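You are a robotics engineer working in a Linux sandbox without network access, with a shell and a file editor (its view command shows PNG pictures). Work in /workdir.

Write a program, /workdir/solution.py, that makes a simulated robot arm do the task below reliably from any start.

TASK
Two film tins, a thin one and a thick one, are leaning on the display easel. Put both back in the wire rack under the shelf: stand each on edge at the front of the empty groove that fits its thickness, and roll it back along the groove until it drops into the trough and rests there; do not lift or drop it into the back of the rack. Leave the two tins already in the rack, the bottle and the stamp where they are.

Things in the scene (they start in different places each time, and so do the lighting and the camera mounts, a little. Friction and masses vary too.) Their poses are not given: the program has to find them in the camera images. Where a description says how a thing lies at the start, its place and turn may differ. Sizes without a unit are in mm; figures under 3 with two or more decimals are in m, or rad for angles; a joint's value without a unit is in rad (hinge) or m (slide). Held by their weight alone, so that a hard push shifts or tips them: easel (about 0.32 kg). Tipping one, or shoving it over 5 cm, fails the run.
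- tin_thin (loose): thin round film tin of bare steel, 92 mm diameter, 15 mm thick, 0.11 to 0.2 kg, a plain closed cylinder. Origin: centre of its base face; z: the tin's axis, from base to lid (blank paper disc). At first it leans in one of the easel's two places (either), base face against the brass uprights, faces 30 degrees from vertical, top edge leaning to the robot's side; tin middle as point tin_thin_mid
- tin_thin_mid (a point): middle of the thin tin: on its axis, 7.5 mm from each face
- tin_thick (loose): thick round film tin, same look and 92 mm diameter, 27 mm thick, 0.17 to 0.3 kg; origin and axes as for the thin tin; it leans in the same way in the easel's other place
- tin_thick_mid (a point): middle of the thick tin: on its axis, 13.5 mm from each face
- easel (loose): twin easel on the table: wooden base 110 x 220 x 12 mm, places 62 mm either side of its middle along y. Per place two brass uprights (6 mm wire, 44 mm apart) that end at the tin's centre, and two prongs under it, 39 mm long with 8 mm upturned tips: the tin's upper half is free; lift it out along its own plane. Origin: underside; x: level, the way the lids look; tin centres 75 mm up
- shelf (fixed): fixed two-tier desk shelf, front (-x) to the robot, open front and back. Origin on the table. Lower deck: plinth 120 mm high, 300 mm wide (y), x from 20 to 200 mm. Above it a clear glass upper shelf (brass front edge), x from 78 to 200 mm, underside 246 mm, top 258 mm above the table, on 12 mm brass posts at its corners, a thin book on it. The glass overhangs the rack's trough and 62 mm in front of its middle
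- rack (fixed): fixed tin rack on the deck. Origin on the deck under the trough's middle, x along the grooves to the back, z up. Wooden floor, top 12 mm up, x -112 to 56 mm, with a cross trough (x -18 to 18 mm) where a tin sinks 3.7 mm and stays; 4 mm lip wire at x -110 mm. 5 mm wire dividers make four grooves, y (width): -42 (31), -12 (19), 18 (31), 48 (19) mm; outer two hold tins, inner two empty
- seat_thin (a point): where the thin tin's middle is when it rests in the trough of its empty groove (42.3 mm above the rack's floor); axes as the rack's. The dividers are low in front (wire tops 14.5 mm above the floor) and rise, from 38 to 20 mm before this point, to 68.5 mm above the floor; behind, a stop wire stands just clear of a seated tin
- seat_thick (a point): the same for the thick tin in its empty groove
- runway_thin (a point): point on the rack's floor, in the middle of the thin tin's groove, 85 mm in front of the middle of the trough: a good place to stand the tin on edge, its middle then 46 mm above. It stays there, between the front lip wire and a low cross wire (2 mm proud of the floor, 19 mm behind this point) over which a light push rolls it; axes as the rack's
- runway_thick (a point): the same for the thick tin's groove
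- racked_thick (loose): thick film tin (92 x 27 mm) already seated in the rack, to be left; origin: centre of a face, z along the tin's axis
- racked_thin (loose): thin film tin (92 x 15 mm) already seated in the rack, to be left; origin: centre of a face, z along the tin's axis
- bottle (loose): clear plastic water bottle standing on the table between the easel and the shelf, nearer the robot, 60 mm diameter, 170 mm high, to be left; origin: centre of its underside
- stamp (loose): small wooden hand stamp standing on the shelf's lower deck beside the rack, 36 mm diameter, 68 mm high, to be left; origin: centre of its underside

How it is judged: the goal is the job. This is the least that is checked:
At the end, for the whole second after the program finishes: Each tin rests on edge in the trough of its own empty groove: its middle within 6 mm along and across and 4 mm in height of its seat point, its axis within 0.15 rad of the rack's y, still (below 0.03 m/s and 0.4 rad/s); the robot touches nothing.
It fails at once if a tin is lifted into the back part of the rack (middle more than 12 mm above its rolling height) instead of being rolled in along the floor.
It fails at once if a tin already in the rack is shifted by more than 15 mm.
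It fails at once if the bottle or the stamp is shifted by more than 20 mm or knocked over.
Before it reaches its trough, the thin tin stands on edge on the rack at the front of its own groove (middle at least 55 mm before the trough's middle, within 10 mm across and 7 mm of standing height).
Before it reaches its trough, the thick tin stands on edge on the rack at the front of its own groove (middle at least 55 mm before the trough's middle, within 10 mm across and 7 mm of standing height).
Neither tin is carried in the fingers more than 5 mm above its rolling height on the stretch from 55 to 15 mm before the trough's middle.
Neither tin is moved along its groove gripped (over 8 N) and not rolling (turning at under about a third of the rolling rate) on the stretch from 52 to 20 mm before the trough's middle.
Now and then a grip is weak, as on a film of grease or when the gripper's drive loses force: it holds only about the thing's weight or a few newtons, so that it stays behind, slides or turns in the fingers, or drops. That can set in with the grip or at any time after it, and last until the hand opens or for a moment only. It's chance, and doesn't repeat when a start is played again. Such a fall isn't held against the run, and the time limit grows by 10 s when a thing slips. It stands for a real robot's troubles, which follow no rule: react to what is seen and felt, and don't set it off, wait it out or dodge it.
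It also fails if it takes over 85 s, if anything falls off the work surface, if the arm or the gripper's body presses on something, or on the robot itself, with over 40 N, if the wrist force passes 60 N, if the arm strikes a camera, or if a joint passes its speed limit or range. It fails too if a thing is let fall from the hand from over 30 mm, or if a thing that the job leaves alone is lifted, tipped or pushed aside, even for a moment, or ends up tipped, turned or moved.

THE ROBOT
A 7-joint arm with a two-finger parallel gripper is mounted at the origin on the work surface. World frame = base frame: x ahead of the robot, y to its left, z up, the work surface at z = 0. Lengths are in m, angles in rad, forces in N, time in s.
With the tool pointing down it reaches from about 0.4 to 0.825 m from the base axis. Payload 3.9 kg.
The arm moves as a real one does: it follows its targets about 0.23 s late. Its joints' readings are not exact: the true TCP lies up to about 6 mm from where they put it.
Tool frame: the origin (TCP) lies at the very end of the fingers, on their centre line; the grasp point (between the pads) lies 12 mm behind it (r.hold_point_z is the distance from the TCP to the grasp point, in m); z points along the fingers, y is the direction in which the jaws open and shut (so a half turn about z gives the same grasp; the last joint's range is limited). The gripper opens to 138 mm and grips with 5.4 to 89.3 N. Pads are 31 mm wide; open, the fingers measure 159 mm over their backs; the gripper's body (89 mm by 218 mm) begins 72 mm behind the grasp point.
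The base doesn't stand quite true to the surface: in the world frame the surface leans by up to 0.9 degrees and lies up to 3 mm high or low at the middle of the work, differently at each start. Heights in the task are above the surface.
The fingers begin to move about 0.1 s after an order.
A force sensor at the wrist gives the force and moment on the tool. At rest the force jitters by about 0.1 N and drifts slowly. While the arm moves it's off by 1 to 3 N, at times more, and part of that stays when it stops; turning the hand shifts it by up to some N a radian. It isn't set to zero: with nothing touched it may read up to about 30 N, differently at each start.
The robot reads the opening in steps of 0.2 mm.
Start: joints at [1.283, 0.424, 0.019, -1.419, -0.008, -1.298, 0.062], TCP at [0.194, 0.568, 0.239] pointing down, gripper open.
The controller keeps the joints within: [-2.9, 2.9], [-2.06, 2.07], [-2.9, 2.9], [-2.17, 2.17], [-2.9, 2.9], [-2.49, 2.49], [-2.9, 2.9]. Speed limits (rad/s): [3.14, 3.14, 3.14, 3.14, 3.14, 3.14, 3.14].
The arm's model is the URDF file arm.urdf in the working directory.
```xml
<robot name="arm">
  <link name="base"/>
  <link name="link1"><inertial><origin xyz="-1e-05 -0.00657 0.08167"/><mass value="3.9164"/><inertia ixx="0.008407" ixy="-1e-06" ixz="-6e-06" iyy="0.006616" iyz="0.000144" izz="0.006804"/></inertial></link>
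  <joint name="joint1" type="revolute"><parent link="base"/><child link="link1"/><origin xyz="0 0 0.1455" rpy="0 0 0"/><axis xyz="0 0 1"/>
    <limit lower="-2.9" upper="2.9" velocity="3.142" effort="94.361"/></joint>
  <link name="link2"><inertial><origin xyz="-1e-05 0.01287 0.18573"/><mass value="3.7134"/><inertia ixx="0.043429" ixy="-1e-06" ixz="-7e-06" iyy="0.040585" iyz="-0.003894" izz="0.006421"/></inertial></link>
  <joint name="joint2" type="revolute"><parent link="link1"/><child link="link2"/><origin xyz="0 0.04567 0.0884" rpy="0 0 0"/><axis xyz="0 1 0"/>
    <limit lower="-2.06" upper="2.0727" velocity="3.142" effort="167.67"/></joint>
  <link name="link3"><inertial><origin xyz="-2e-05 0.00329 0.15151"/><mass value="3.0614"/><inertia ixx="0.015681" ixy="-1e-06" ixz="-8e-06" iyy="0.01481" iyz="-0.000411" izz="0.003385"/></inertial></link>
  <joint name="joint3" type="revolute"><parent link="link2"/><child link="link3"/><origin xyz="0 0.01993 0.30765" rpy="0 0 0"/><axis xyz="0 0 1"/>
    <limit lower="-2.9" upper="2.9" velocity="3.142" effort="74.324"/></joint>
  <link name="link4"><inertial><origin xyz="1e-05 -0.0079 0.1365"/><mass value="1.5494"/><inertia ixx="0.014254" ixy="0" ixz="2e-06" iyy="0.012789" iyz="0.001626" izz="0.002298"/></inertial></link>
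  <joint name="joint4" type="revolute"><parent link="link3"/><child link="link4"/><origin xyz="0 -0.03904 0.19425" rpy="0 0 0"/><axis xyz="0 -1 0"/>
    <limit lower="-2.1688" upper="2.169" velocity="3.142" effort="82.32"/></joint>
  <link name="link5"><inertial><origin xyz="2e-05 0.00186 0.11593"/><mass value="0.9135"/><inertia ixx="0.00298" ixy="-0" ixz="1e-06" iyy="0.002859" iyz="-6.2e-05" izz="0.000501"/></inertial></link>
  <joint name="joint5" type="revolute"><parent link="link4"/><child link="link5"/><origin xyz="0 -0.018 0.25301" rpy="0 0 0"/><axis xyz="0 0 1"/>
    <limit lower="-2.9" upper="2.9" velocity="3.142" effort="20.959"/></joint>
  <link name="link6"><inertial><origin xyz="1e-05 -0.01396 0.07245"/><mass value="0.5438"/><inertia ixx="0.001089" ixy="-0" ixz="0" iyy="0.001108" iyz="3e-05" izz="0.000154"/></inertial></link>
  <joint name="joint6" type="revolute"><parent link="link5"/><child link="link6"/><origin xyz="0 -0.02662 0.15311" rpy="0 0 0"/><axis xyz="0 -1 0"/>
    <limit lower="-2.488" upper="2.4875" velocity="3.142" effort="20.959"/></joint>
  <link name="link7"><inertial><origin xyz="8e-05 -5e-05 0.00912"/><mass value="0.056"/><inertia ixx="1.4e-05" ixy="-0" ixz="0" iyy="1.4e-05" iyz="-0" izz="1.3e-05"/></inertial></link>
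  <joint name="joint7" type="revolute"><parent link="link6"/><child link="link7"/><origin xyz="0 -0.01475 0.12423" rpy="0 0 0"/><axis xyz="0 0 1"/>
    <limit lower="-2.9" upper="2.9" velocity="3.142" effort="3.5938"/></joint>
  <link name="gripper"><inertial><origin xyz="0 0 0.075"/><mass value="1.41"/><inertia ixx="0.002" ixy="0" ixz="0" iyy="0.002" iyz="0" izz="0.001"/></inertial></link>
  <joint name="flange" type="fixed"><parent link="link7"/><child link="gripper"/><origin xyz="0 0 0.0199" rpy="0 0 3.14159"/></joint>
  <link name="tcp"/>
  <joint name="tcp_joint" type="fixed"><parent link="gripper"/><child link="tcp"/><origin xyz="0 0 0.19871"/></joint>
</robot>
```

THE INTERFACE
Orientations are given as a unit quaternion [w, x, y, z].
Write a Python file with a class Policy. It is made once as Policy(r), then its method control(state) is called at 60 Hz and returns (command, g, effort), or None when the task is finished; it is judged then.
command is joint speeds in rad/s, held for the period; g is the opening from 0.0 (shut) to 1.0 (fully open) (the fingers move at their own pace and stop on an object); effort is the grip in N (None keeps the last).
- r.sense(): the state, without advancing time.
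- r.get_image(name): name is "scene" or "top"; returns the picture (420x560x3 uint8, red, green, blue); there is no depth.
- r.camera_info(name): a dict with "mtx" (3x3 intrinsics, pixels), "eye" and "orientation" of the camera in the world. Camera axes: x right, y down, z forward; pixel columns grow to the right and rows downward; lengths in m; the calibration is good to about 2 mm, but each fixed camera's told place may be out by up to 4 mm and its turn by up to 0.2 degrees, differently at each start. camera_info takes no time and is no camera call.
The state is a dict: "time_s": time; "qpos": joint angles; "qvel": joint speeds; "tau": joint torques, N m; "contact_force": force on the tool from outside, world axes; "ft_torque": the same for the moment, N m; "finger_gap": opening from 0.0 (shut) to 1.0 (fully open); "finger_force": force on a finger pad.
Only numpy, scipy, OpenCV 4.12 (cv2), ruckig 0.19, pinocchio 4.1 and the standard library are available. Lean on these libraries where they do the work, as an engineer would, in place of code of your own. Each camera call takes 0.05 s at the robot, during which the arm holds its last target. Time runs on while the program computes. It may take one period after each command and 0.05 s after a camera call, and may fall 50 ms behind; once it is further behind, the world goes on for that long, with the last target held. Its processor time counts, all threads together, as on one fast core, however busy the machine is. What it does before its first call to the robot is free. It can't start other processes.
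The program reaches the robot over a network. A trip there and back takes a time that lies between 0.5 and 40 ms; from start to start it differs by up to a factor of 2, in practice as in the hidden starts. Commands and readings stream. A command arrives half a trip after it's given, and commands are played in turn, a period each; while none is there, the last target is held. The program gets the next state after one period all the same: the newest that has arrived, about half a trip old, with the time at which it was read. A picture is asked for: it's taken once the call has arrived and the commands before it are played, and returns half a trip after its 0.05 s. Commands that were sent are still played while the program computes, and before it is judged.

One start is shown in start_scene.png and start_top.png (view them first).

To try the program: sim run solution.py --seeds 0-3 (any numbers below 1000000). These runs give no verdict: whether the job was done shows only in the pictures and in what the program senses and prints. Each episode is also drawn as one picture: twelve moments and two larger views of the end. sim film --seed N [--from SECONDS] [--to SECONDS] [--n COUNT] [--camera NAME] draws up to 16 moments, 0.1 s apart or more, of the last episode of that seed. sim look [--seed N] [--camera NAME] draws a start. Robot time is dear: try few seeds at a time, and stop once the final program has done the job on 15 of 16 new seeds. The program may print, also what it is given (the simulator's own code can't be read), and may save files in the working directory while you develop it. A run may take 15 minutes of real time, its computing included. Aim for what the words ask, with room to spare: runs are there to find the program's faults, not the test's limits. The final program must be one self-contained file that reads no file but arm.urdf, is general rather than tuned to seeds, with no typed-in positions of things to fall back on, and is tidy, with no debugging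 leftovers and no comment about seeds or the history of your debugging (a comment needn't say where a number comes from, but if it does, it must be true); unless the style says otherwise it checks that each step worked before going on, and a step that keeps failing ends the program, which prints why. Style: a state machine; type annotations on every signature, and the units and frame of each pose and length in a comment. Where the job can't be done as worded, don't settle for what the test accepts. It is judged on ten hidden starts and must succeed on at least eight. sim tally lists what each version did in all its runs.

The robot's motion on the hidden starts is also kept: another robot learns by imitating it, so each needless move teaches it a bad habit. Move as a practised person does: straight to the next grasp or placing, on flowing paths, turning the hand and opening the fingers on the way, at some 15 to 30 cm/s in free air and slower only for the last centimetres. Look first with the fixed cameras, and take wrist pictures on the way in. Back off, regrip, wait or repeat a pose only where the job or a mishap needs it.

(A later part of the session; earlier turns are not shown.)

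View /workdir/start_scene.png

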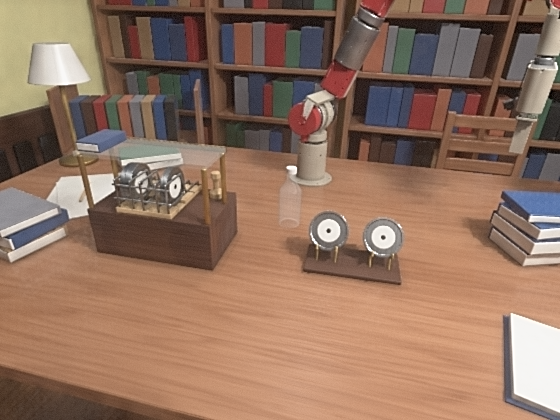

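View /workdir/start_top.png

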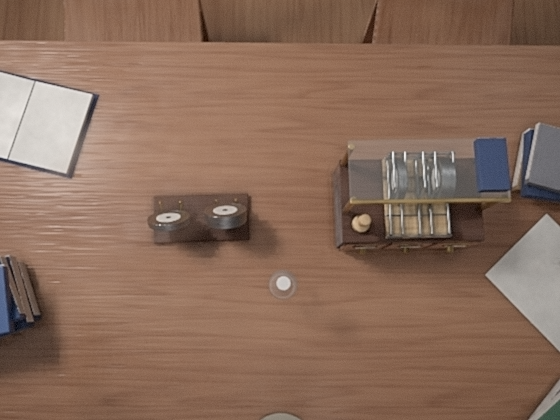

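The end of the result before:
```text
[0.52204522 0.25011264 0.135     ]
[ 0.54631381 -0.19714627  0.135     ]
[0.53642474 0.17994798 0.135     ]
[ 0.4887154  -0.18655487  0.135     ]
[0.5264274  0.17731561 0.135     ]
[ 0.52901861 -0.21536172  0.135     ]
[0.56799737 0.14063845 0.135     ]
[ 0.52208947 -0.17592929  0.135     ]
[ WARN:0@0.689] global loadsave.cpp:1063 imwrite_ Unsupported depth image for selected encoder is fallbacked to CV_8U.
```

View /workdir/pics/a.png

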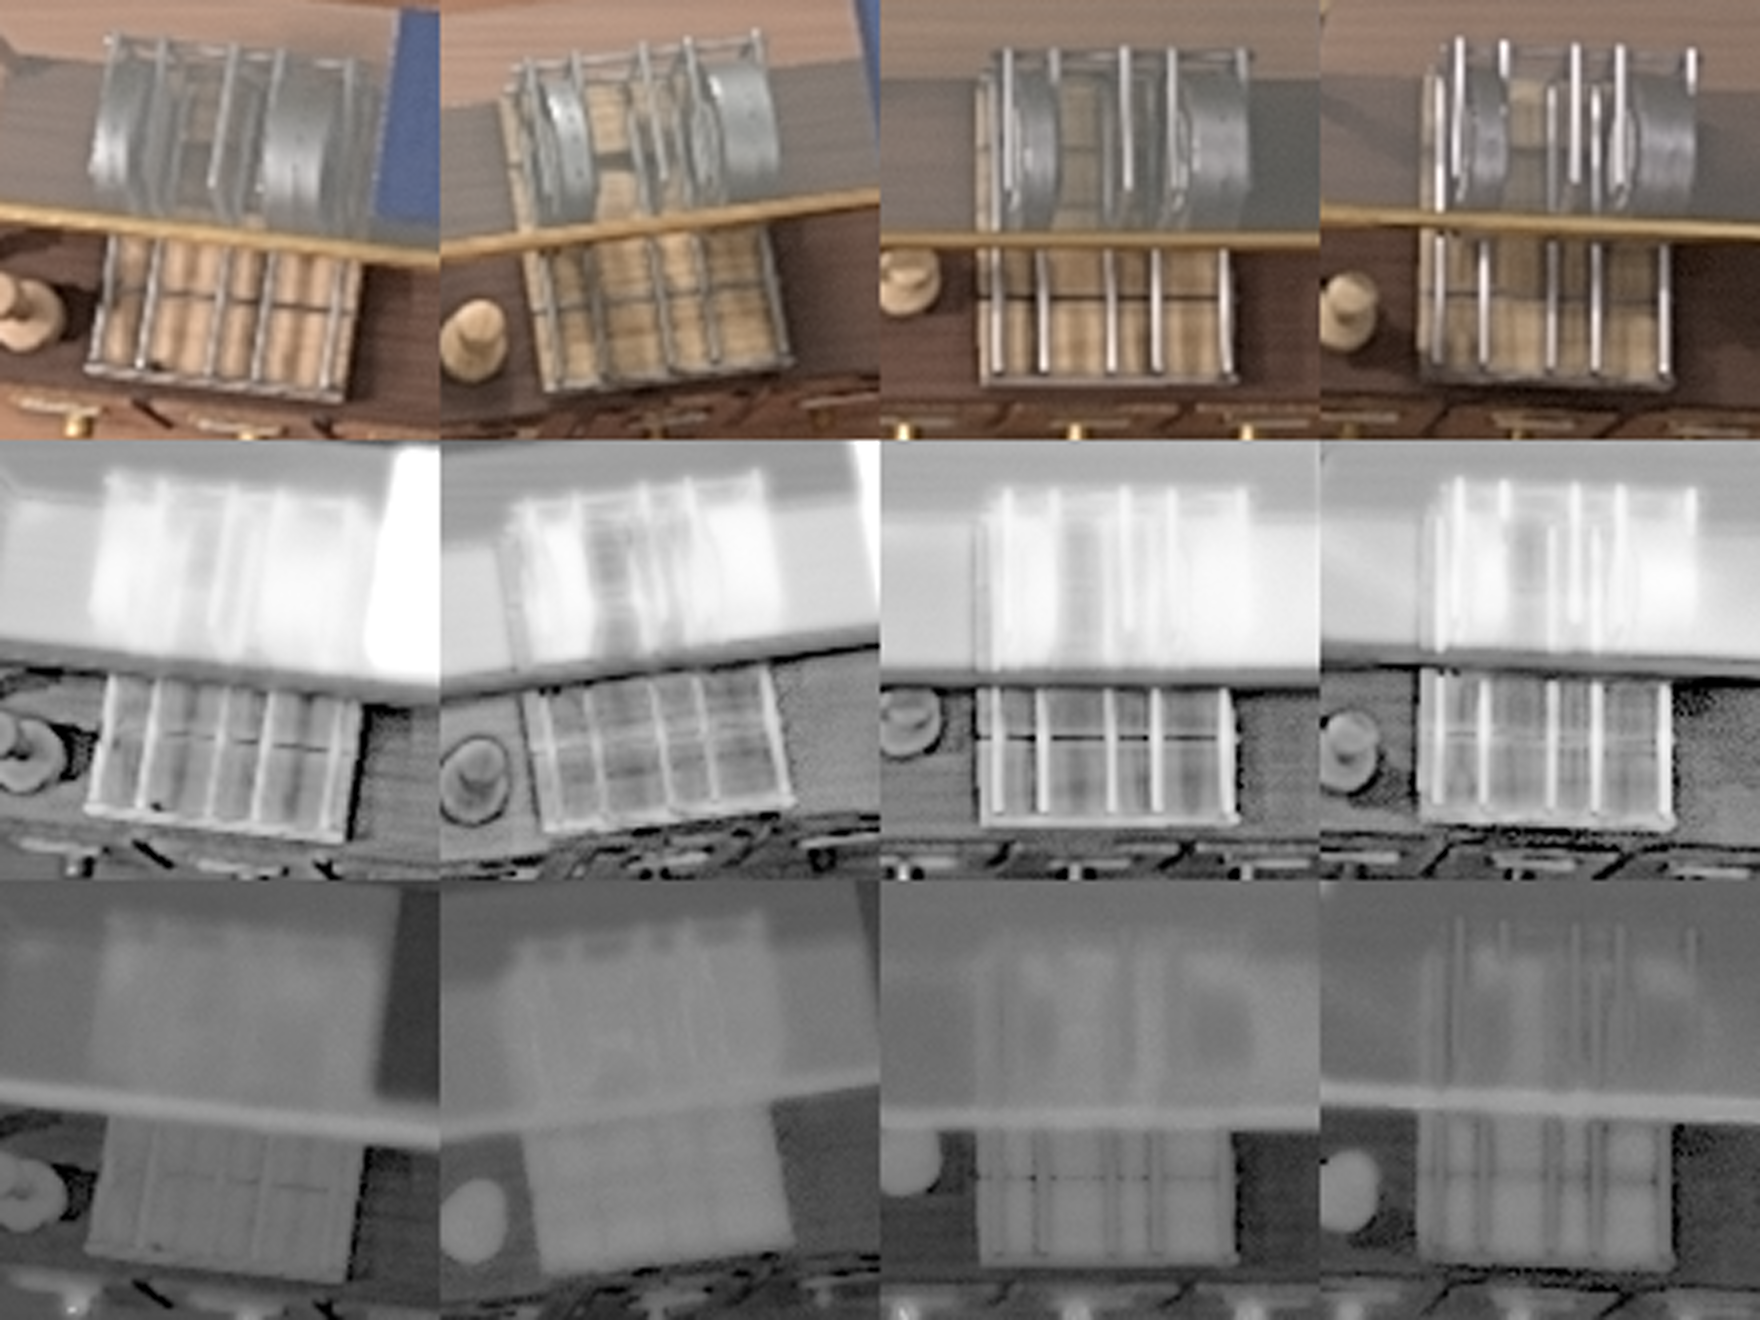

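```bash
cd /workdir; mkdir -p src; cat > src/a_head.py <<'E'
"""Put two film tins from an easel back into a wire rack, rolling each into its trough.

Units are m, rad, N and s throughout; image coordinates are in pixels. A pose is a 4x4 matrix.
Frames:
  world  the robot's base: x ahead, y left, z up.
  rack   on the rack's floor above the trough's middle: x to the back along the grooves, z up.
  easel  middle of the easel's underside: x the way the lids look, z up.
  tin    middle of a tin: y along its axis towards the lid.
  tool   the TCP: z along the fingers, y along the jaws' travel.
"""
from __future__ import annotations

from collections import deque
from dataclasses import dataclass, field
from enum import Enum, auto
from typing import Callable, Generator, Optional, Sequence

import cv2
import numpy as np
import pinocchio as pin
from scipy.interpolate import BSpline, CubicSpline
from scipy.spatial.transform import Rotation

Array = np.ndarray
X, Y, Z = np.eye(3)

# Tins, m.
RADIUS = 0.046
LABEL_RADIUS = 0.025
THICKNESS = {"thin": 0.015, "thick": 0.027}

# Rack and shelf, m, rack frame.
FLOOR_HEIGHT = 0.132  # above the table
GROOVE_Y = {"thin": -0.012, "thick": 0.018}
DIVIDER_Y = (-0.060, -0.024, 0.0, 0.036, 0.060)
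DIVIDER_Z = 0.012  # axis of the low front wires
RUNWAY_X = -0.085
GLASS_FRONT_X = -0.062
GLASS_Z = (0.114, 0.126)

# Easel, m and rad, easel frame.
PLACE_Y = (-0.062, 0.062)
LEAN = np.radians(30.0)
LID_NORMAL = np.array([np.cos(LEAN), 0.0, np.sin(LEAN)])
BASE_FACE = np.array([-0.010, 0.0, 0.070])  # centre of a leaning tin's base face


# ---------------------------------------------------------------------------- geometry

def pose(rotation: Array, position: Sequence[float]) -> Array:
    """Pose from a rotation matrix and a position in m."""
    out = np.eye(4)
    out[:3, :3], out[:3, 3] = rotation, position
    return out


def turn(vector: Array) -> Array:
    """Rotation matrix of a rotation vector in rad."""
    return pin.exp3(np.asarray(vector, float))


def apply(frame: Array, points: Sequence) -> Array:
    """Points (m) given in `frame`, expressed in its parent frame."""
    return np.asarray(points) @ frame[:3, :3].T + frame[:3, 3]


def shifted(frame: Array, offset: Array) -> Array:
    """`frame` moved by `offset` (m, parent frame)."""
    return pose(frame[:3, :3], frame[:3, 3] + offset)


def nudged(frame: Array, twist: Array) -> Array:
    """`frame` moved by twist[:3] (m) and turned by twist[3:6] (rad), both in its own axes."""
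    return frame @ pose(turn(twist[3:6]), twist[:3])


def unit(vectors: Array) -> Array:
    return vectors / np.maximum(np.linalg.norm(vectors, axis=-1, keepdims=True), 1e-12)


@dataclass
class Box:
    """A box with corners `low` and `high` (m) in `frame`, a world pose."""
    frame: Array
    low: Sequence[float]
    high: Sequence[float]

    def hides(self, points: Array, eye: Array) -> Array:
        """Which points the box hides from `eye` (both m, world)."""
        inverse = np.linalg.inv(self.frame)
        start = apply(inverse, points)
        ray = apply(inverse, eye) - start + 1e-12
        a, b = (self.low - start) / ray, (self.high - start) / ray
        enter, leave = np.minimum(a, b).max(1), np.maximum(a, b).min(1)
        return (enter < leave) & (leave > 0.0)


E
cat > src/b_vis.py <<'E'
# ---------------------------------------------------------------------------- pictures

class Camera:
    """A fixed pinhole camera; `shift` (pixels) takes up the error of its told pose."""

    def __init__(self, info: dict) -> None:
        self.matrix = np.asarray(info["mtx"], float)
        self.eye = np.asarray(info["eye"], float)  # m, world
        self.rotation = Rotation.from_quat(np.roll(info["orientation"], -1)).as_matrix()
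        self.shift = np.zeros(2)

    def project(self, points: Array) -> Array:
        """Pixels of points (m, world)."""
        p = (points - self.eye) @ self.rotation @ self.matrix.T
        return p[..., :2] / p[..., 2:] + self.shift


class View:
    """A picture with its camera, and the colour measures that tell steel and brass from wood."""

    def __init__(self, camera: Camera, picture: Array) -> None:
        self.camera = camera
        self.rgb = picture.astype(np.float32)
        red, green, blue = cv2.split(self.rgb)
        total = red + green + blue + 30.0
        self.light = np.log(total)
        self.grey = (blue - red) / total
        self.yellow = (2.0 * green - red - blue) / total

    def at(self, image: Array, points: Array) -> Array:
        """Values of `image` where points (m, world) are seen."""
        return sample(image, self.camera.project(points))


def sample(image: Array, pixels: Array) -> Array:
    """Bilinear samples of an image at an array of (column, row) pairs."""
    grid = pixels.astype(np.float32).reshape(len(pixels), -1, 2)
    values = cv2.remap(image, grid, None, cv2.INTER_LINEAR, borderMode=cv2.BORDER_REPLICATE)
    return values.reshape(pixels.shape[:-1] + image.shape[2:])


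def work_grid(height: float, cell: float) -> Array:
    """Level grid of points (m, world) over all that the arm can reach in front of it."""
    xs, ys = np.meshgrid(np.arange(0.25, 0.92, cell), np.arange(-0.56, 0.56, cell), indexing="ij")
    return np.stack([xs, ys, np.full_like(xs, height)], -1)


def line(start: Sequence[float], end: Sequence[float], count: int) -> tuple[Array, Array]:
    """Points (m) and tangents along a straight edge, in the frame of its ends."""
    points = np.linspace(start, end, count)
    return points, np.tile(unit(points[-1] - points[0]), (count, 1))


def circle(radius: float, y: float, count: int) -> tuple[Array, Array]:
    """Points (m, tin frame) and tangents of a circle about the tin's axis."""
    angle = np.linspace(0.0, 2.0 * np.pi, count, endpoint=False)[:, None]
    return radius * (np.cos(angle) * X + np.sin(angle) * Z) + y * Y, np.cos(angle) * Z - np.sin(angle) * X


def find_shelf(top: View) -> Array:
    """Rough world pose of the rack, from the glass's brass edge and the dividers' spacing."""
    cell = 0.004  # m
    grid = work_grid(FLOOR_HEIGHT + np.mean(GLASS_Z), cell)
    yellow = top.at(top.yellow, grid)
    ridge = np.clip(yellow - np.maximum(np.roll(yellow, 3, 0), np.roll(yellow, -3, 0)), -0.01, 0.03)
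    found = []
    for yaw in np.radians(np.arange(-30.0, 30.1, 1.5)):
        kernel = np.zeros((45, 79), np.float32)
        along = np.arange(-37, 38)
        np.add.at(kernel, (np.rint(22 - along * np.sin(yaw)).astype(int),
                           np.rint(39 + along * np.cos(yaw)).astype(int)), 1.0)
        _, score, _, (column, row) = cv2.minMaxLoc(cv2.filter2D(ridge, -1, kernel))
        found.append((score, yaw, row, column))
    _, yaw, row, column = max(found)
    rack = pose(turn(yaw * Z), grid[row, column]) @ pose(np.eye(3), [-GLASS_FRONT_X, 0, -np.mean(GLASS_Z)])
    wires = np.concatenate([line((-0.100, y, DIVIDER_Z), (-0.050, y, DIVIDER_Z), 12)[0] for y in DIVIDER_Y])
    offsets = np.arange(-0.034, 0.0341, 0.001)  # m, along the rack's y
    grey = top.at(top.grey, apply(rack, wires + offsets[:, None, None] * Y)).mean(1)
    best = 4 + np.argmax(2.0 * grey[4:-4] - grey[8:] - grey[:-8])
    return shifted(rack, offsets[best] * rack[:3, 1])
E
cat src/a_head.py src/b_vis.py > dev/sol.py
cat > dev/v3.py <<'E'
import pickle,time
from sol import *
D=[pickle.load(open(f'data/s{i}.pkl','rb')) for i in range(8)]
def crop(v,c,W,H,k,pts):
    p=np.rint(v.camera.project(c)-[W/2,H/2]).astype(int)
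    im=cv2.resize(cv2.copyMakeBorder(v.rgb,200,200,200,200,0)[p[1]+200:p[1]+H+200,p[0]+200:p[0]+W+200],None,fx=k,fy=k,interpolation=cv2.INTER_CUBIC).clip(0,255).astype(np.uint8)
    for q in (v.camera.project(pts)-p+.5)*k-.5: cv2.circle(im,tuple(np.rint(q).astype(int)),1,(0,255,0),-1)
    return im
o=[]
for i,d in enumerate(D):
    t,s=[View(Camera(d[n+'_i']),np.mean(d[n],0)) for n in('top','scene')]
    t0=time.process_time();r=find_shelf(t);print(r[:3,3].round(3),np.degrees(np.arctan2(r[1,0],r[0,0])),time.process_time()-t0)
    L=[((-.11,y,.012),(-.04,y,.012)) for y in DIVIDER_Y]+[((-.02,y,.066),(.05,y,.066)) for y in DIVIDER_Y]+[((.05,y,0),(.05,y,.066)) for y in DIVIDER_Y]
    L+=[((x,-.15,z),(x,.15,z)) for x,z in[(-.062,.12),(.06,-.012),(-.12,-.012),(.06,-.132)]]+[((-.12,y,-.012),(.06,y,-.012)) for y in(-.15,.15)]+[((.06,y,-.132),(.06,y,-.012)) for y in(-.15,.15)]
    L+=[((x,y,-.012),(x,y,.114)) for x in(-.056,.054) for y in(-.144,.144)]+[((x,-.066,z),(x,.066,z)) for x,z in[(.056,-.012),(-.066,.001),(-.11,.002)]]
    P=apply(r,np.concatenate([line(*l,8)[0] for l in L]))
    if i in(3,6,7): o.append(np.hstack([crop(t,r[:3,3],190,130,5,P),crop(s,r[:3,3],210,130,5,P)]))
cv2.imwrite('pics/a.png',np.vstack(o)[...,::-1])
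E
python3 dev/v3.py
```

View /workdir/pics/a.png

```text
[0.638 0.243 0.132] -6.000000000000001 0.0837431099999999
[0.972 0.024 0.132] 0.0 0.08429821999999998
[0.655 0.175 0.132] -4.5 0.08506214000000001
[ 0.604 -0.187  0.132] 1.5000000000000002 0.08669855000000015
[0.648 0.171 0.132] -4.5 0.08664248899999993
[ 0.648 -0.225  0.132] -3.0000000000000004 0.08895768000000004
[0.972 0.012 0.132] 0.0 0.0872190799999999
[ 0.64  -0.182  0.132] -3.0000000000000004 0.08841547000000016
```

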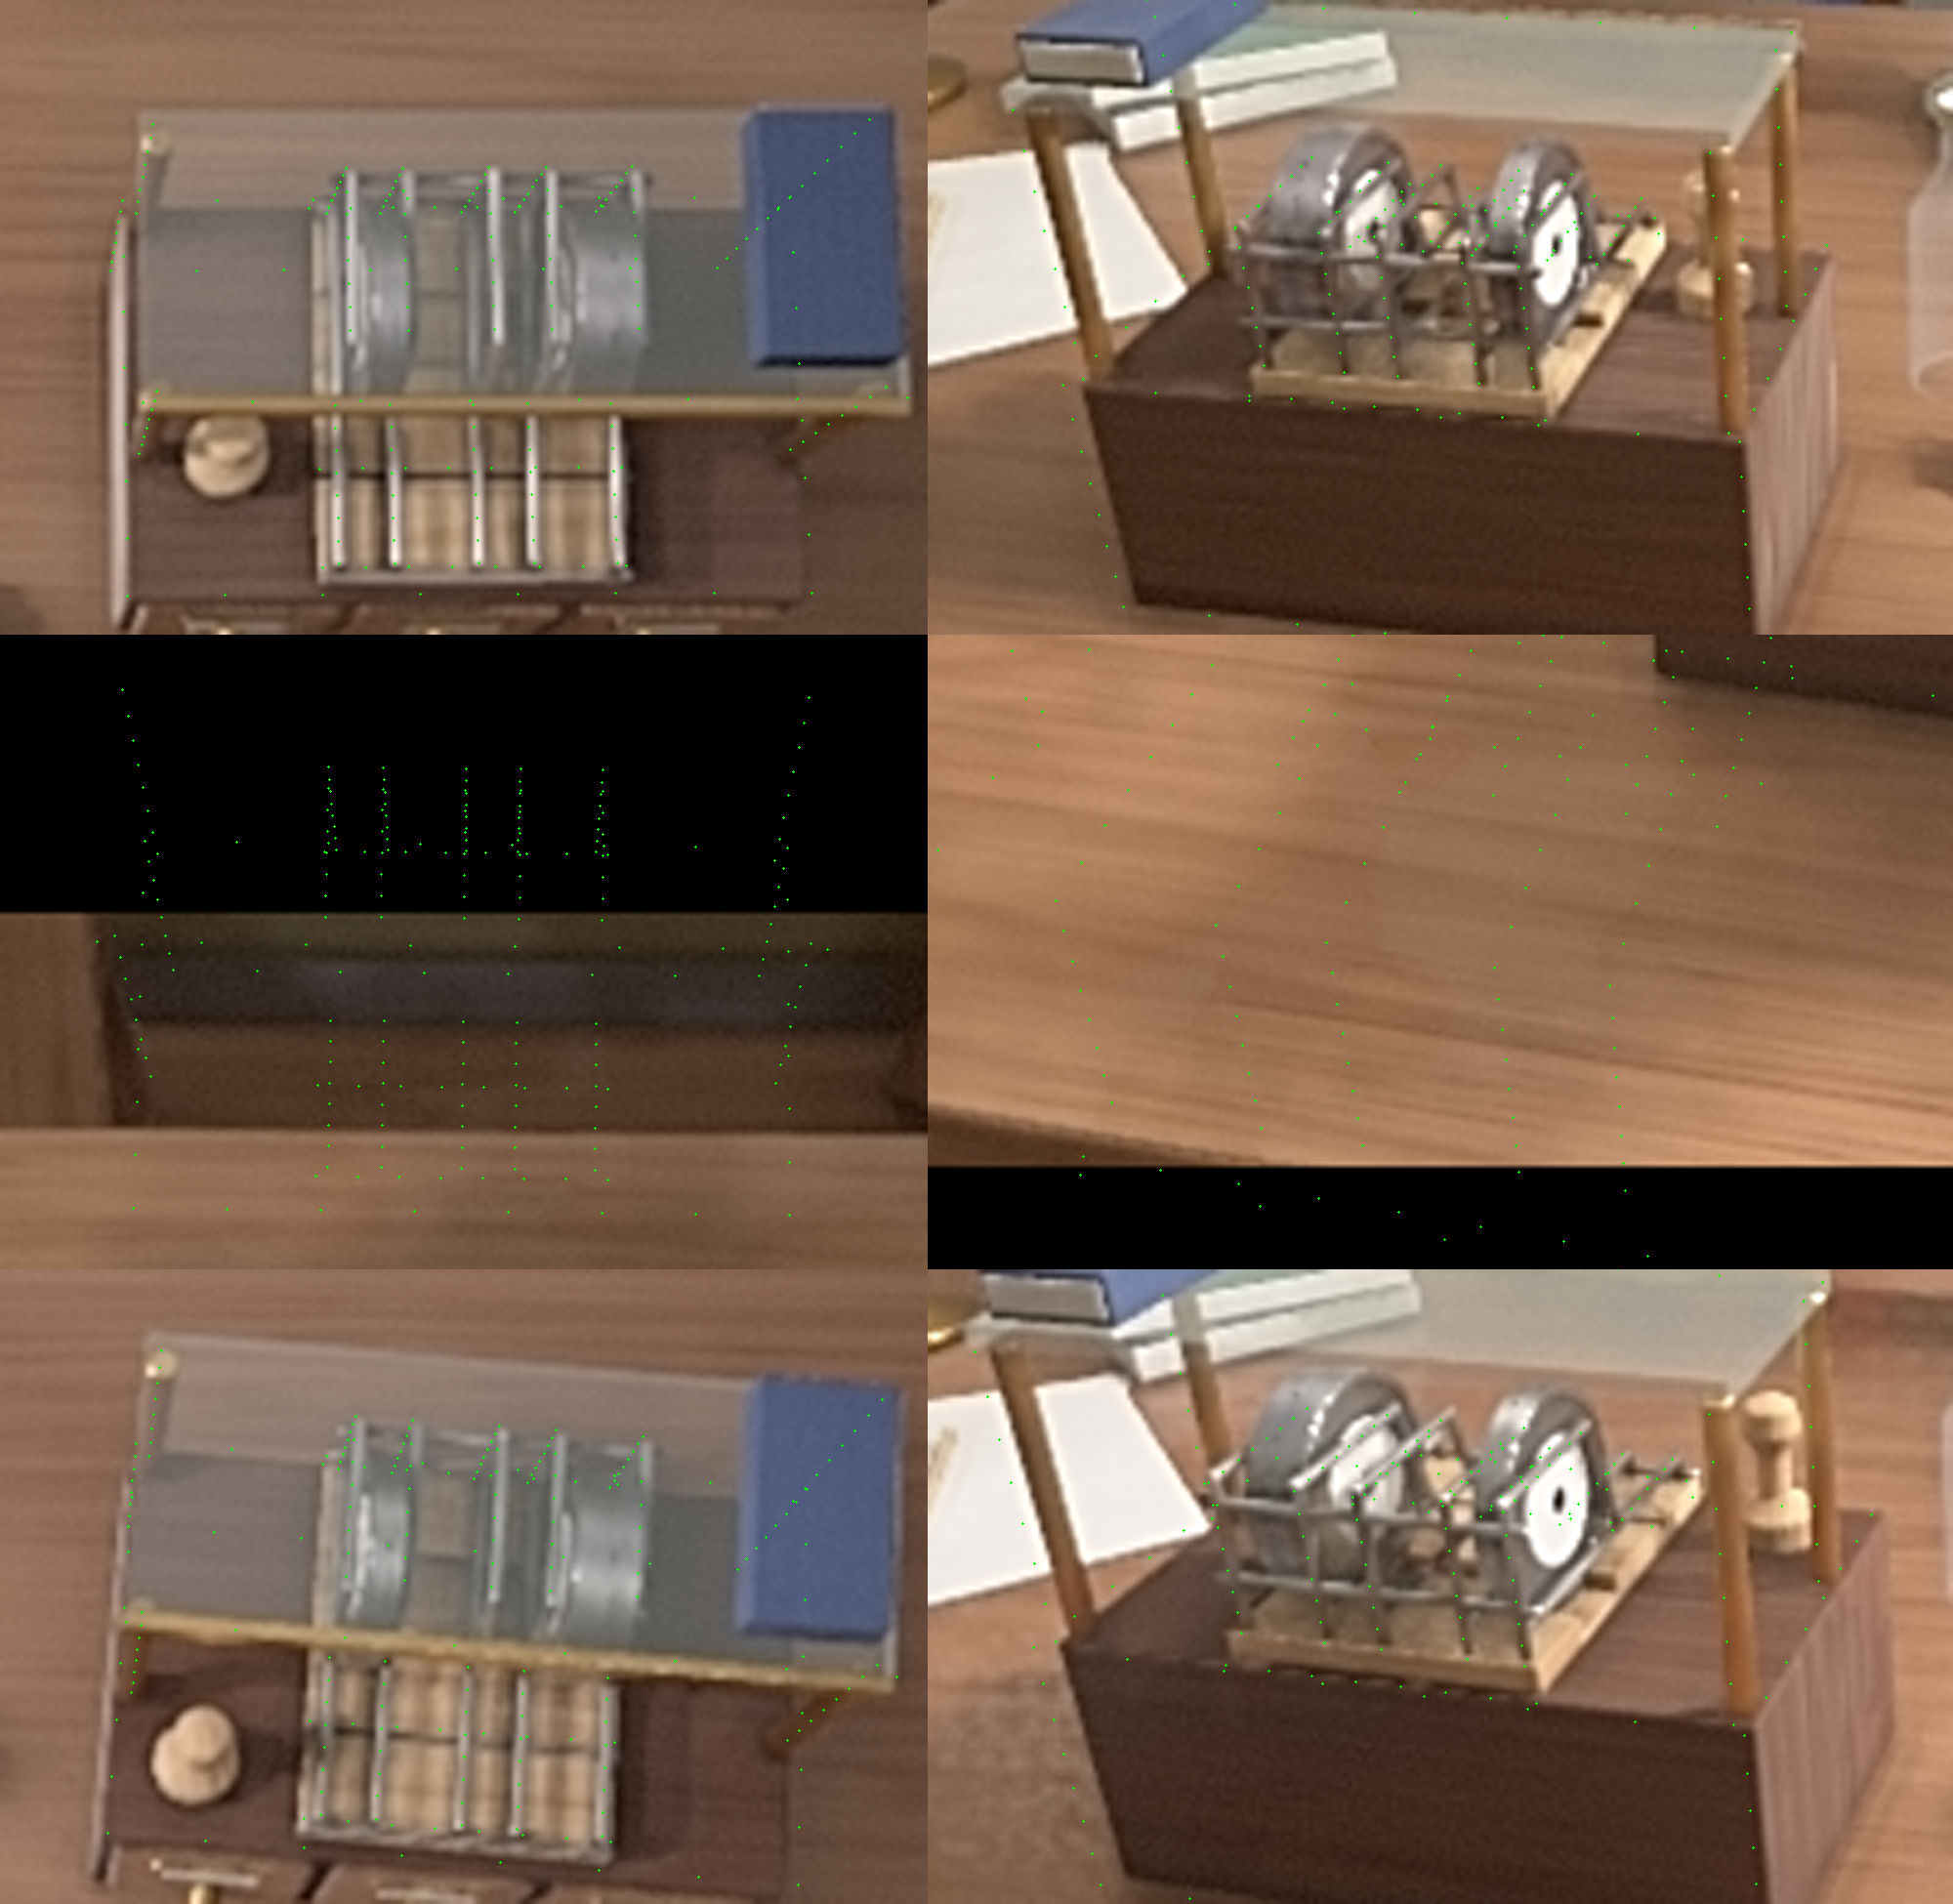

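```bash
cd /workdir; python3 - <<'E'
s=open('src/b_vis.py').read()
s=s[:s.index('def find_shelf')]
s=s.replace('''    """A fixed pinhole camera; `shift` (pixels) takes up the error of its told pose."""

    def __init__(self, info: dict) -> None:
''','''    """A fixed camera; `shift` (pixels) takes up the error of its told pose."""

    def __init__(self, info: dict, distortion: float) -> None:
        self.distortion = distortion
''').replace('''        p = (points - self.eye) @ self.rotation @ self.matrix.T
        return p[..., :2] / p[..., 2:] + self.shift
''','''        p = (points - self.eye) @ self.rotation
        p = p[..., :2] / p[..., 2:]
        p = p * (1.0 + self.distortion * np.minimum((p * p).sum(-1, keepdims=True), 1.2))
        return p * self.matrix[0, 0] + self.matrix[:2, 2] + self.shift
''')
s+='''@dataclass
class Edge:
    """Points along an outline or a wire (m, in the frame of its body) to look for in one view."""
    view: View
    points: Array
    tangents: Array
    ridge: Optional[Array] = None  # image in which a wire is bright; None for a step in colour
    width: float = 2.0  # of the wire, pixels

    def search(self, frame: Array, reach: float) -> tuple[Array, Array, Array]:
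        """Pixels, normals and weights of the best matches within `reach` pixels, the body at `frame`."""
        pixels = self.view.camera.project(apply(frame, self.points))
        along = unit(self.view.camera.project(apply(frame, self.points + 1e-4 * self.tangents)) - pixels)
        normal = along[:, ::-1] * [1.0, -1.0]
        pad = 2 if self.ridge is None else int(round(2 * self.width))
        steps = 0.5 * np.arange(-int(2 * reach) - pad, int(2 * reach) + pad + 1)
        grid = (pixels[:, None, None] + steps[:, None, None] * normal[:, None, None]
                + np.array([-1.0, 0.0, 1.0])[:, None] * along[:, None, None])
        if self.ridge is None:
            profile = sample(self.view.rgb, grid).mean(2)
            response = np.linalg.norm(profile[:, 4:] - profile[:, :-4] + profile[:, 3:-1] - profile[:, 1:-3],
                                      axis=-1) / 60.0
        else:
            profile = sample(self.ridge, grid).mean(2)
            response = (profile[:, pad:-pad] - 0.5 * (profile[:, 2 * pad:] + profile[:, :-2 * pad])) / 0.03
        steps, rows = steps[pad:-pad], np.arange(len(pixels))
        peaks = (response[:, 1:-1] >= response[:, 2:]) & (response[:, 1:-1] > response[:, :-2])
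        best = 1 + np.argmax(peaks * (response * np.exp(-0.5 * (steps / reach) ** 2))[:, 1:-1], 1)
        a, b, c = (response[rows, best + k] for k in (-1, 0, 1))
        offset = steps[best] + 0.25 * np.clip((c - a) / np.maximum(2 * b - a - c, 1e-6), -1, 1)
        return pixels + offset[:, None] * normal, normal, np.clip(b, 0.0, 1.0) ** 2 * peaks[rows, best - 1]


def fit(frame: Array, edges: list[Edge], spread: Sequence[float], reaches: Sequence[float],
        cameras: Sequence[Camera] = ()) -> tuple[Array, float]:
    """Move a body's world pose until its edges lie on those in the pictures.

    `spread` is how far off the pose may be along and about its own axes (m, rad). The shifts of
    `cameras` are fitted too. Returns the pose and the share of the edge points that match.
    """
    edges = [edge for edge in edges if len(edge.points)]
    if not edges:
        return frame, 0.0
    scale = np.concatenate([spread, np.full(2 * len(cameras), 1.2)])
    state = np.zeros(len(scale))

    def predict(values: Array) -> Array:
        values = values * scale
        for k, camera in enumerate(cameras):
            camera.shift = values[6 + 2 * k:8 + 2 * k]
        body = nudged(frame, values)
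        return np.concatenate([e.view.camera.project(apply(body, e.points)) for e in edges])

    origin = predict(state)
    slopes = np.stack([(predict(1e-2 * step) - origin) / 1e-2 for step in np.eye(len(scale))], -1)
    for reach in reaches:
        pixels = predict(state)
        found = [edge.search(nudged(frame, state * scale), reach) for edge in edges]
        target, normal, weight = (np.concatenate(part) for part in zip(*found))
        jacobian = np.einsum("ni,nik->nk", normal, slopes)
        error = ((target - pixels) * normal).sum(1) + jacobian @ state
        for tolerance in (0.6 * reach, 0.4 * reach, 0.25 * reach):
            trust = weight / (1.0 + ((error - jacobian @ state) / tolerance) ** 2) ** 2
            state = np.linalg.solve(jacobian.T * trust @ jacobian + np.eye(len(scale)), jacobian.T @ (trust * error))
    predict(state)
    return nudged(frame, state * scale), float(np.mean(weight * np.exp(-(error - jacobian @ state) ** 2)))


def visible(view: View, frame: Array, curves: list[tuple[Array, Array]], boxes: Sequence[Box] = ()) -> tuple[Array, Array]:
    """Points and tangents (m, body frame) of curves that no box hides; `frame` is the body's world pose."""
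    points, tangents = (np.concatenate(part) for part in zip(*curves))
    keep = np.ones(len(points), bool)
    for box in boxes:
        keep &= ~box.hides(apply(frame, points), view.camera.eye)
    return points[keep], tangents[keep]


# ---------------------------------------------------------------------------- finding the rack

def rough_rack(top: View) -> Array:
    """Rough world pose of the rack, from the glass's brass edge and the dividers' spacing."""
    grid = work_grid(FLOOR_HEIGHT + np.mean(GLASS_Z), 0.004)
    yellow = top.at(top.yellow, grid)
    ridge = np.clip(yellow - np.maximum(np.roll(yellow, 3, 0), np.roll(yellow, -3, 0)), -0.01, 0.03)
    yaws, along, scores = np.radians(np.arange(-27.0, 27.1, 1.5)), np.arange(-37, 38), []
    for yaw in yaws:
        kernel = np.zeros((41, 79), np.float32)
        kernel[np.rint(20 - along * np.sin(yaw)).astype(int), np.rint(39 + along * np.cos(yaw)).astype(int)] = 1.0
        scores.append(cv2.filter2D(ridge, -1, kernel / kernel.sum()))
    score = np.max(scores, 0)
    wires = np.stack([line((-0.100, y, DIVIDER_Z), (-0.055, y, DIVIDER_Z), 12)[0] for y in DIVIDER_Y])
    offsets = np.arange(-0.044, 0.0441, 0.001)  # m, along the rack's y
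    found = []
    for _ in range(8):
        row, column = np.unravel_index(np.argmax(score), score.shape)
        score[max(row - 8, 0):row + 9, max(column - 20, 0):column + 21] = -1.0
        rack = pose(turn(yaws[np.argmax([s[row, column] for s in scores])] * Z), grid[row, column])
        rack = rack @ pose(np.eye(3), [-GLASS_FRONT_X, 0.0, -np.mean(GLASS_Z)])
        grey = top.at(top.grey, apply(rack, wires + offsets[:, None, None, None] * Y)).mean(2)
        contrast = np.sort(2.0 * grey[4:-4] - grey[8:] - grey[:-8], 1)[:, :2].sum(1)
        found.append((contrast.max(), shifted(rack, offsets[4 + contrast.argmax()] * rack[:3, 1])))
    return max(found, key=lambda item: item[0])[1]


def find_rack(top: View, scene: View) -> tuple[Array, float]:
    """World pose of the rack and the quality of the fit; makes the two cameras agree on it."""
    rack = rough_rack(top)
    low_wires = [line((-0.102, y, DIVIDER_Z), (-0.050, y, DIVIDER_Z), 14) for y in DIVIDER_Y[1:-1]]
    high_wires = [line((-0.010, 0.0, 0.066), (0.040, 0.0, 0.066), 10)]
    brass = [line((BRASS_X, -0.13, 0.122), (BRASS_X, 0.13, 0.122), 40)]
    cross_wire = [line((-0.066, y - 0.005, 0.001), (-0.066, y + 0.005, 0.001), 4) for y in (-0.042, -0.012, 0.018, 0.048)]
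    plinth = [line((0.06, -0.14, -FLOOR_HEIGHT), (0.06, 0.14, -FLOOR_HEIGHT), 30),
              line((0.06, -0.13, -0.012), (0.06, -0.08, -0.012), 8),
              line((0.06, 0.08, -0.012), (0.06, 0.13, -0.012), 8),
              line((0.056, -0.06, -0.012), (0.056, 0.06, -0.012), 16)]
    sides = [line((-0.11, y, -0.012), (-0.07, y, -0.012), 8) for y in (-0.15, 0.15)]
    for y in (-0.15, 0.15):
        plinth += [line((0.06, y, -0.125), (0.06, y, -0.02), 20), line((-0.04, y, -0.012), (0.02, y, -0.012), 6),
                   line((-0.04, y, GLASS_Z[1]), (0.04, y, GLASS_Z[1]), 6)]
    edges = [Edge(top, *visible(top, rack, low_wires + high_wires), top.grey),
             Edge(top, *visible(top, rack, brass), top.yellow + 0.1 * top.light, 3.5),
             Edge(top, *visible(top, rack, cross_wire), -0.2 * top.light),
             Edge(top, *visible(top, rack, sides)),
             Edge(scene, *visible(scene, rack, plinth + sides))]
    return fit(rack, edges, (0.02, 0.02, 0.003, 0.006, 0.008, 0.05), (6, 5, 3, 2, 2), (top.camera, scene.camera))


'''
open('src/b_vis.py','w').write(s)
h=open('src/a_head.py').read().replace("GLASS_Z =","BRASS_X = -0.062\nGLASS_Z =")
open('src/a_head.py','w').write(h)
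E
cat src/a_head.py src/b_vis.py > dev/sol.py
cat > dev/k.py <<'E'
import pickle,time
from sol import *
D=[pickle.load(open(f'data/s{i}.pkl','rb')) for i in range(8)]
def run(kt,ks,pr=False):
    q=[]
    for d in D:
        t,s=[View(Camera(d[n+'_i'],k),np.mean(d[n],0)) for n,k in(('top',kt),('scene',ks))]
        r,Q=find_rack(t,s);q.append(Q)
        if pr:print(r[:3,3].round(4),np.degrees(pin.log3(r[:3,:3])).round(2),t.camera.shift.round(1),s.camera.shift.round(1),round(Q,2))
    return np.mean(q)
for kt in(0,-.03,-.06,-.09,-.12): print(kt,[round(run(kt,ks),3) for ks in(0,-.02,-.04,-.06,-.08,-.1)])
run(-.06,-.06,1)
# straightness of the far table edge in the top view
for d in D:
    g=np.mean(d['top'],0).sum(2);g=cv2.GaussianBlur(g,(9,1),0);gy=g[2:90]-g[:88];K=d['top_i']['mtx']
    u=np.arange(5,555);j=gy[1:-1,u].argmax(0)+1;a,b,c=gy[j-1,u],gy[j,u],gy[j+1,u];v=j+1+.5*(c-a)/(2*b-a-c)
    p=(np.c_[u,v]-K[:2,2])/K[0,0];res=[]
    ks=np.arange(-.15,.03,.005)
    for k in ks:
        q=p.copy()
        for _ in range(8): q=p/(1+k*(q*q).sum(1,keepdims=True))
        l=cv2.fitLine((q*540).astype('f4'),cv2.DIST_WELSCH,1,.01,.001).ravel();e=(q*540-l[2:])@[-l[1],l[0]];res.append(np.minimum(abs(e),.5).mean())
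    print(ks[np.argmin(res)].round(3),min(res))
E
python3 dev/k.py
```

```text
0 [np.float64(0.588), np.float64(0.601), np.float64(0.622), np.float64(0.613), np.float64(0.589), np.float64(0.571)]
-0.03 [np.float64(0.585), np.float64(0.594), np.float64(0.605), np.float64(0.604), np.float64(0.589), np.float64(0.571)]
-0.06 [np.float64(0.581), np.float64(0.59), np.float64(0.602), np.float64(0.601), np.float64(0.588), np.float64(0.571)]
-0.09 [np.float64(0.647), np.float64(0.659), np.float64(0.659), np.float64(0.641), np.float64(0.62), np.float64(0.599)]
-0.12 [np.float64(0.644), np.float64(0.658), np.float64(0.66), np.float64(0.646), np.float64(0.618), np.float64(0.598)]
[0.6312 0.238  0.1391] [ 0.05  0.88 -7.01] [-1.4 -0.3] [-1.2 -1.9] 0.62
[0.9744 0.1077 0.1328] [-0.03  0.04 -0.46] [-0.1 -0.2] [-0.  -0.1] 0.05
[0.6452 0.1734 0.1326] [ 0.46  1.02 -5.82] [-0.2 -1.4] [ 0.7 -0.3] 0.72
[ 0.6036 -0.1862  0.1331] [0.12 0.16 1.28] [0.9 1.1] [0.7 0.7] 0.77
[0.6409 0.1659 0.1351] [-0.08  0.26 -6.25] [-1.4 -1.2] [-0.9 -0.9] 0.69
[ 0.6482 -0.2274  0.1314] [ 0.24 -0.1  -1.99] [-1.4  1.5] [-1.9  0.2] 0.63
[0.6867 0.1475 0.1329] [-0.11  0.05 -1.28] [2.9 0.5] [ 2.4 -0.4] 0.63
[ 0.6386 -0.1797  0.1343] [ 0.37 -0.17 -3.28] [1.  0.3] [0.8 0.1] 0.69
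-0.01 0.17926733180056978
0.0 0.22682635413124427
0.0 0.38919396729122274
-0.015 0.3573956987200625
-0.025 0.3056005154399675
-0.02 0.2656080653175634
-0.005 0.18117407443383327
0.0 0.21258064234462676
```

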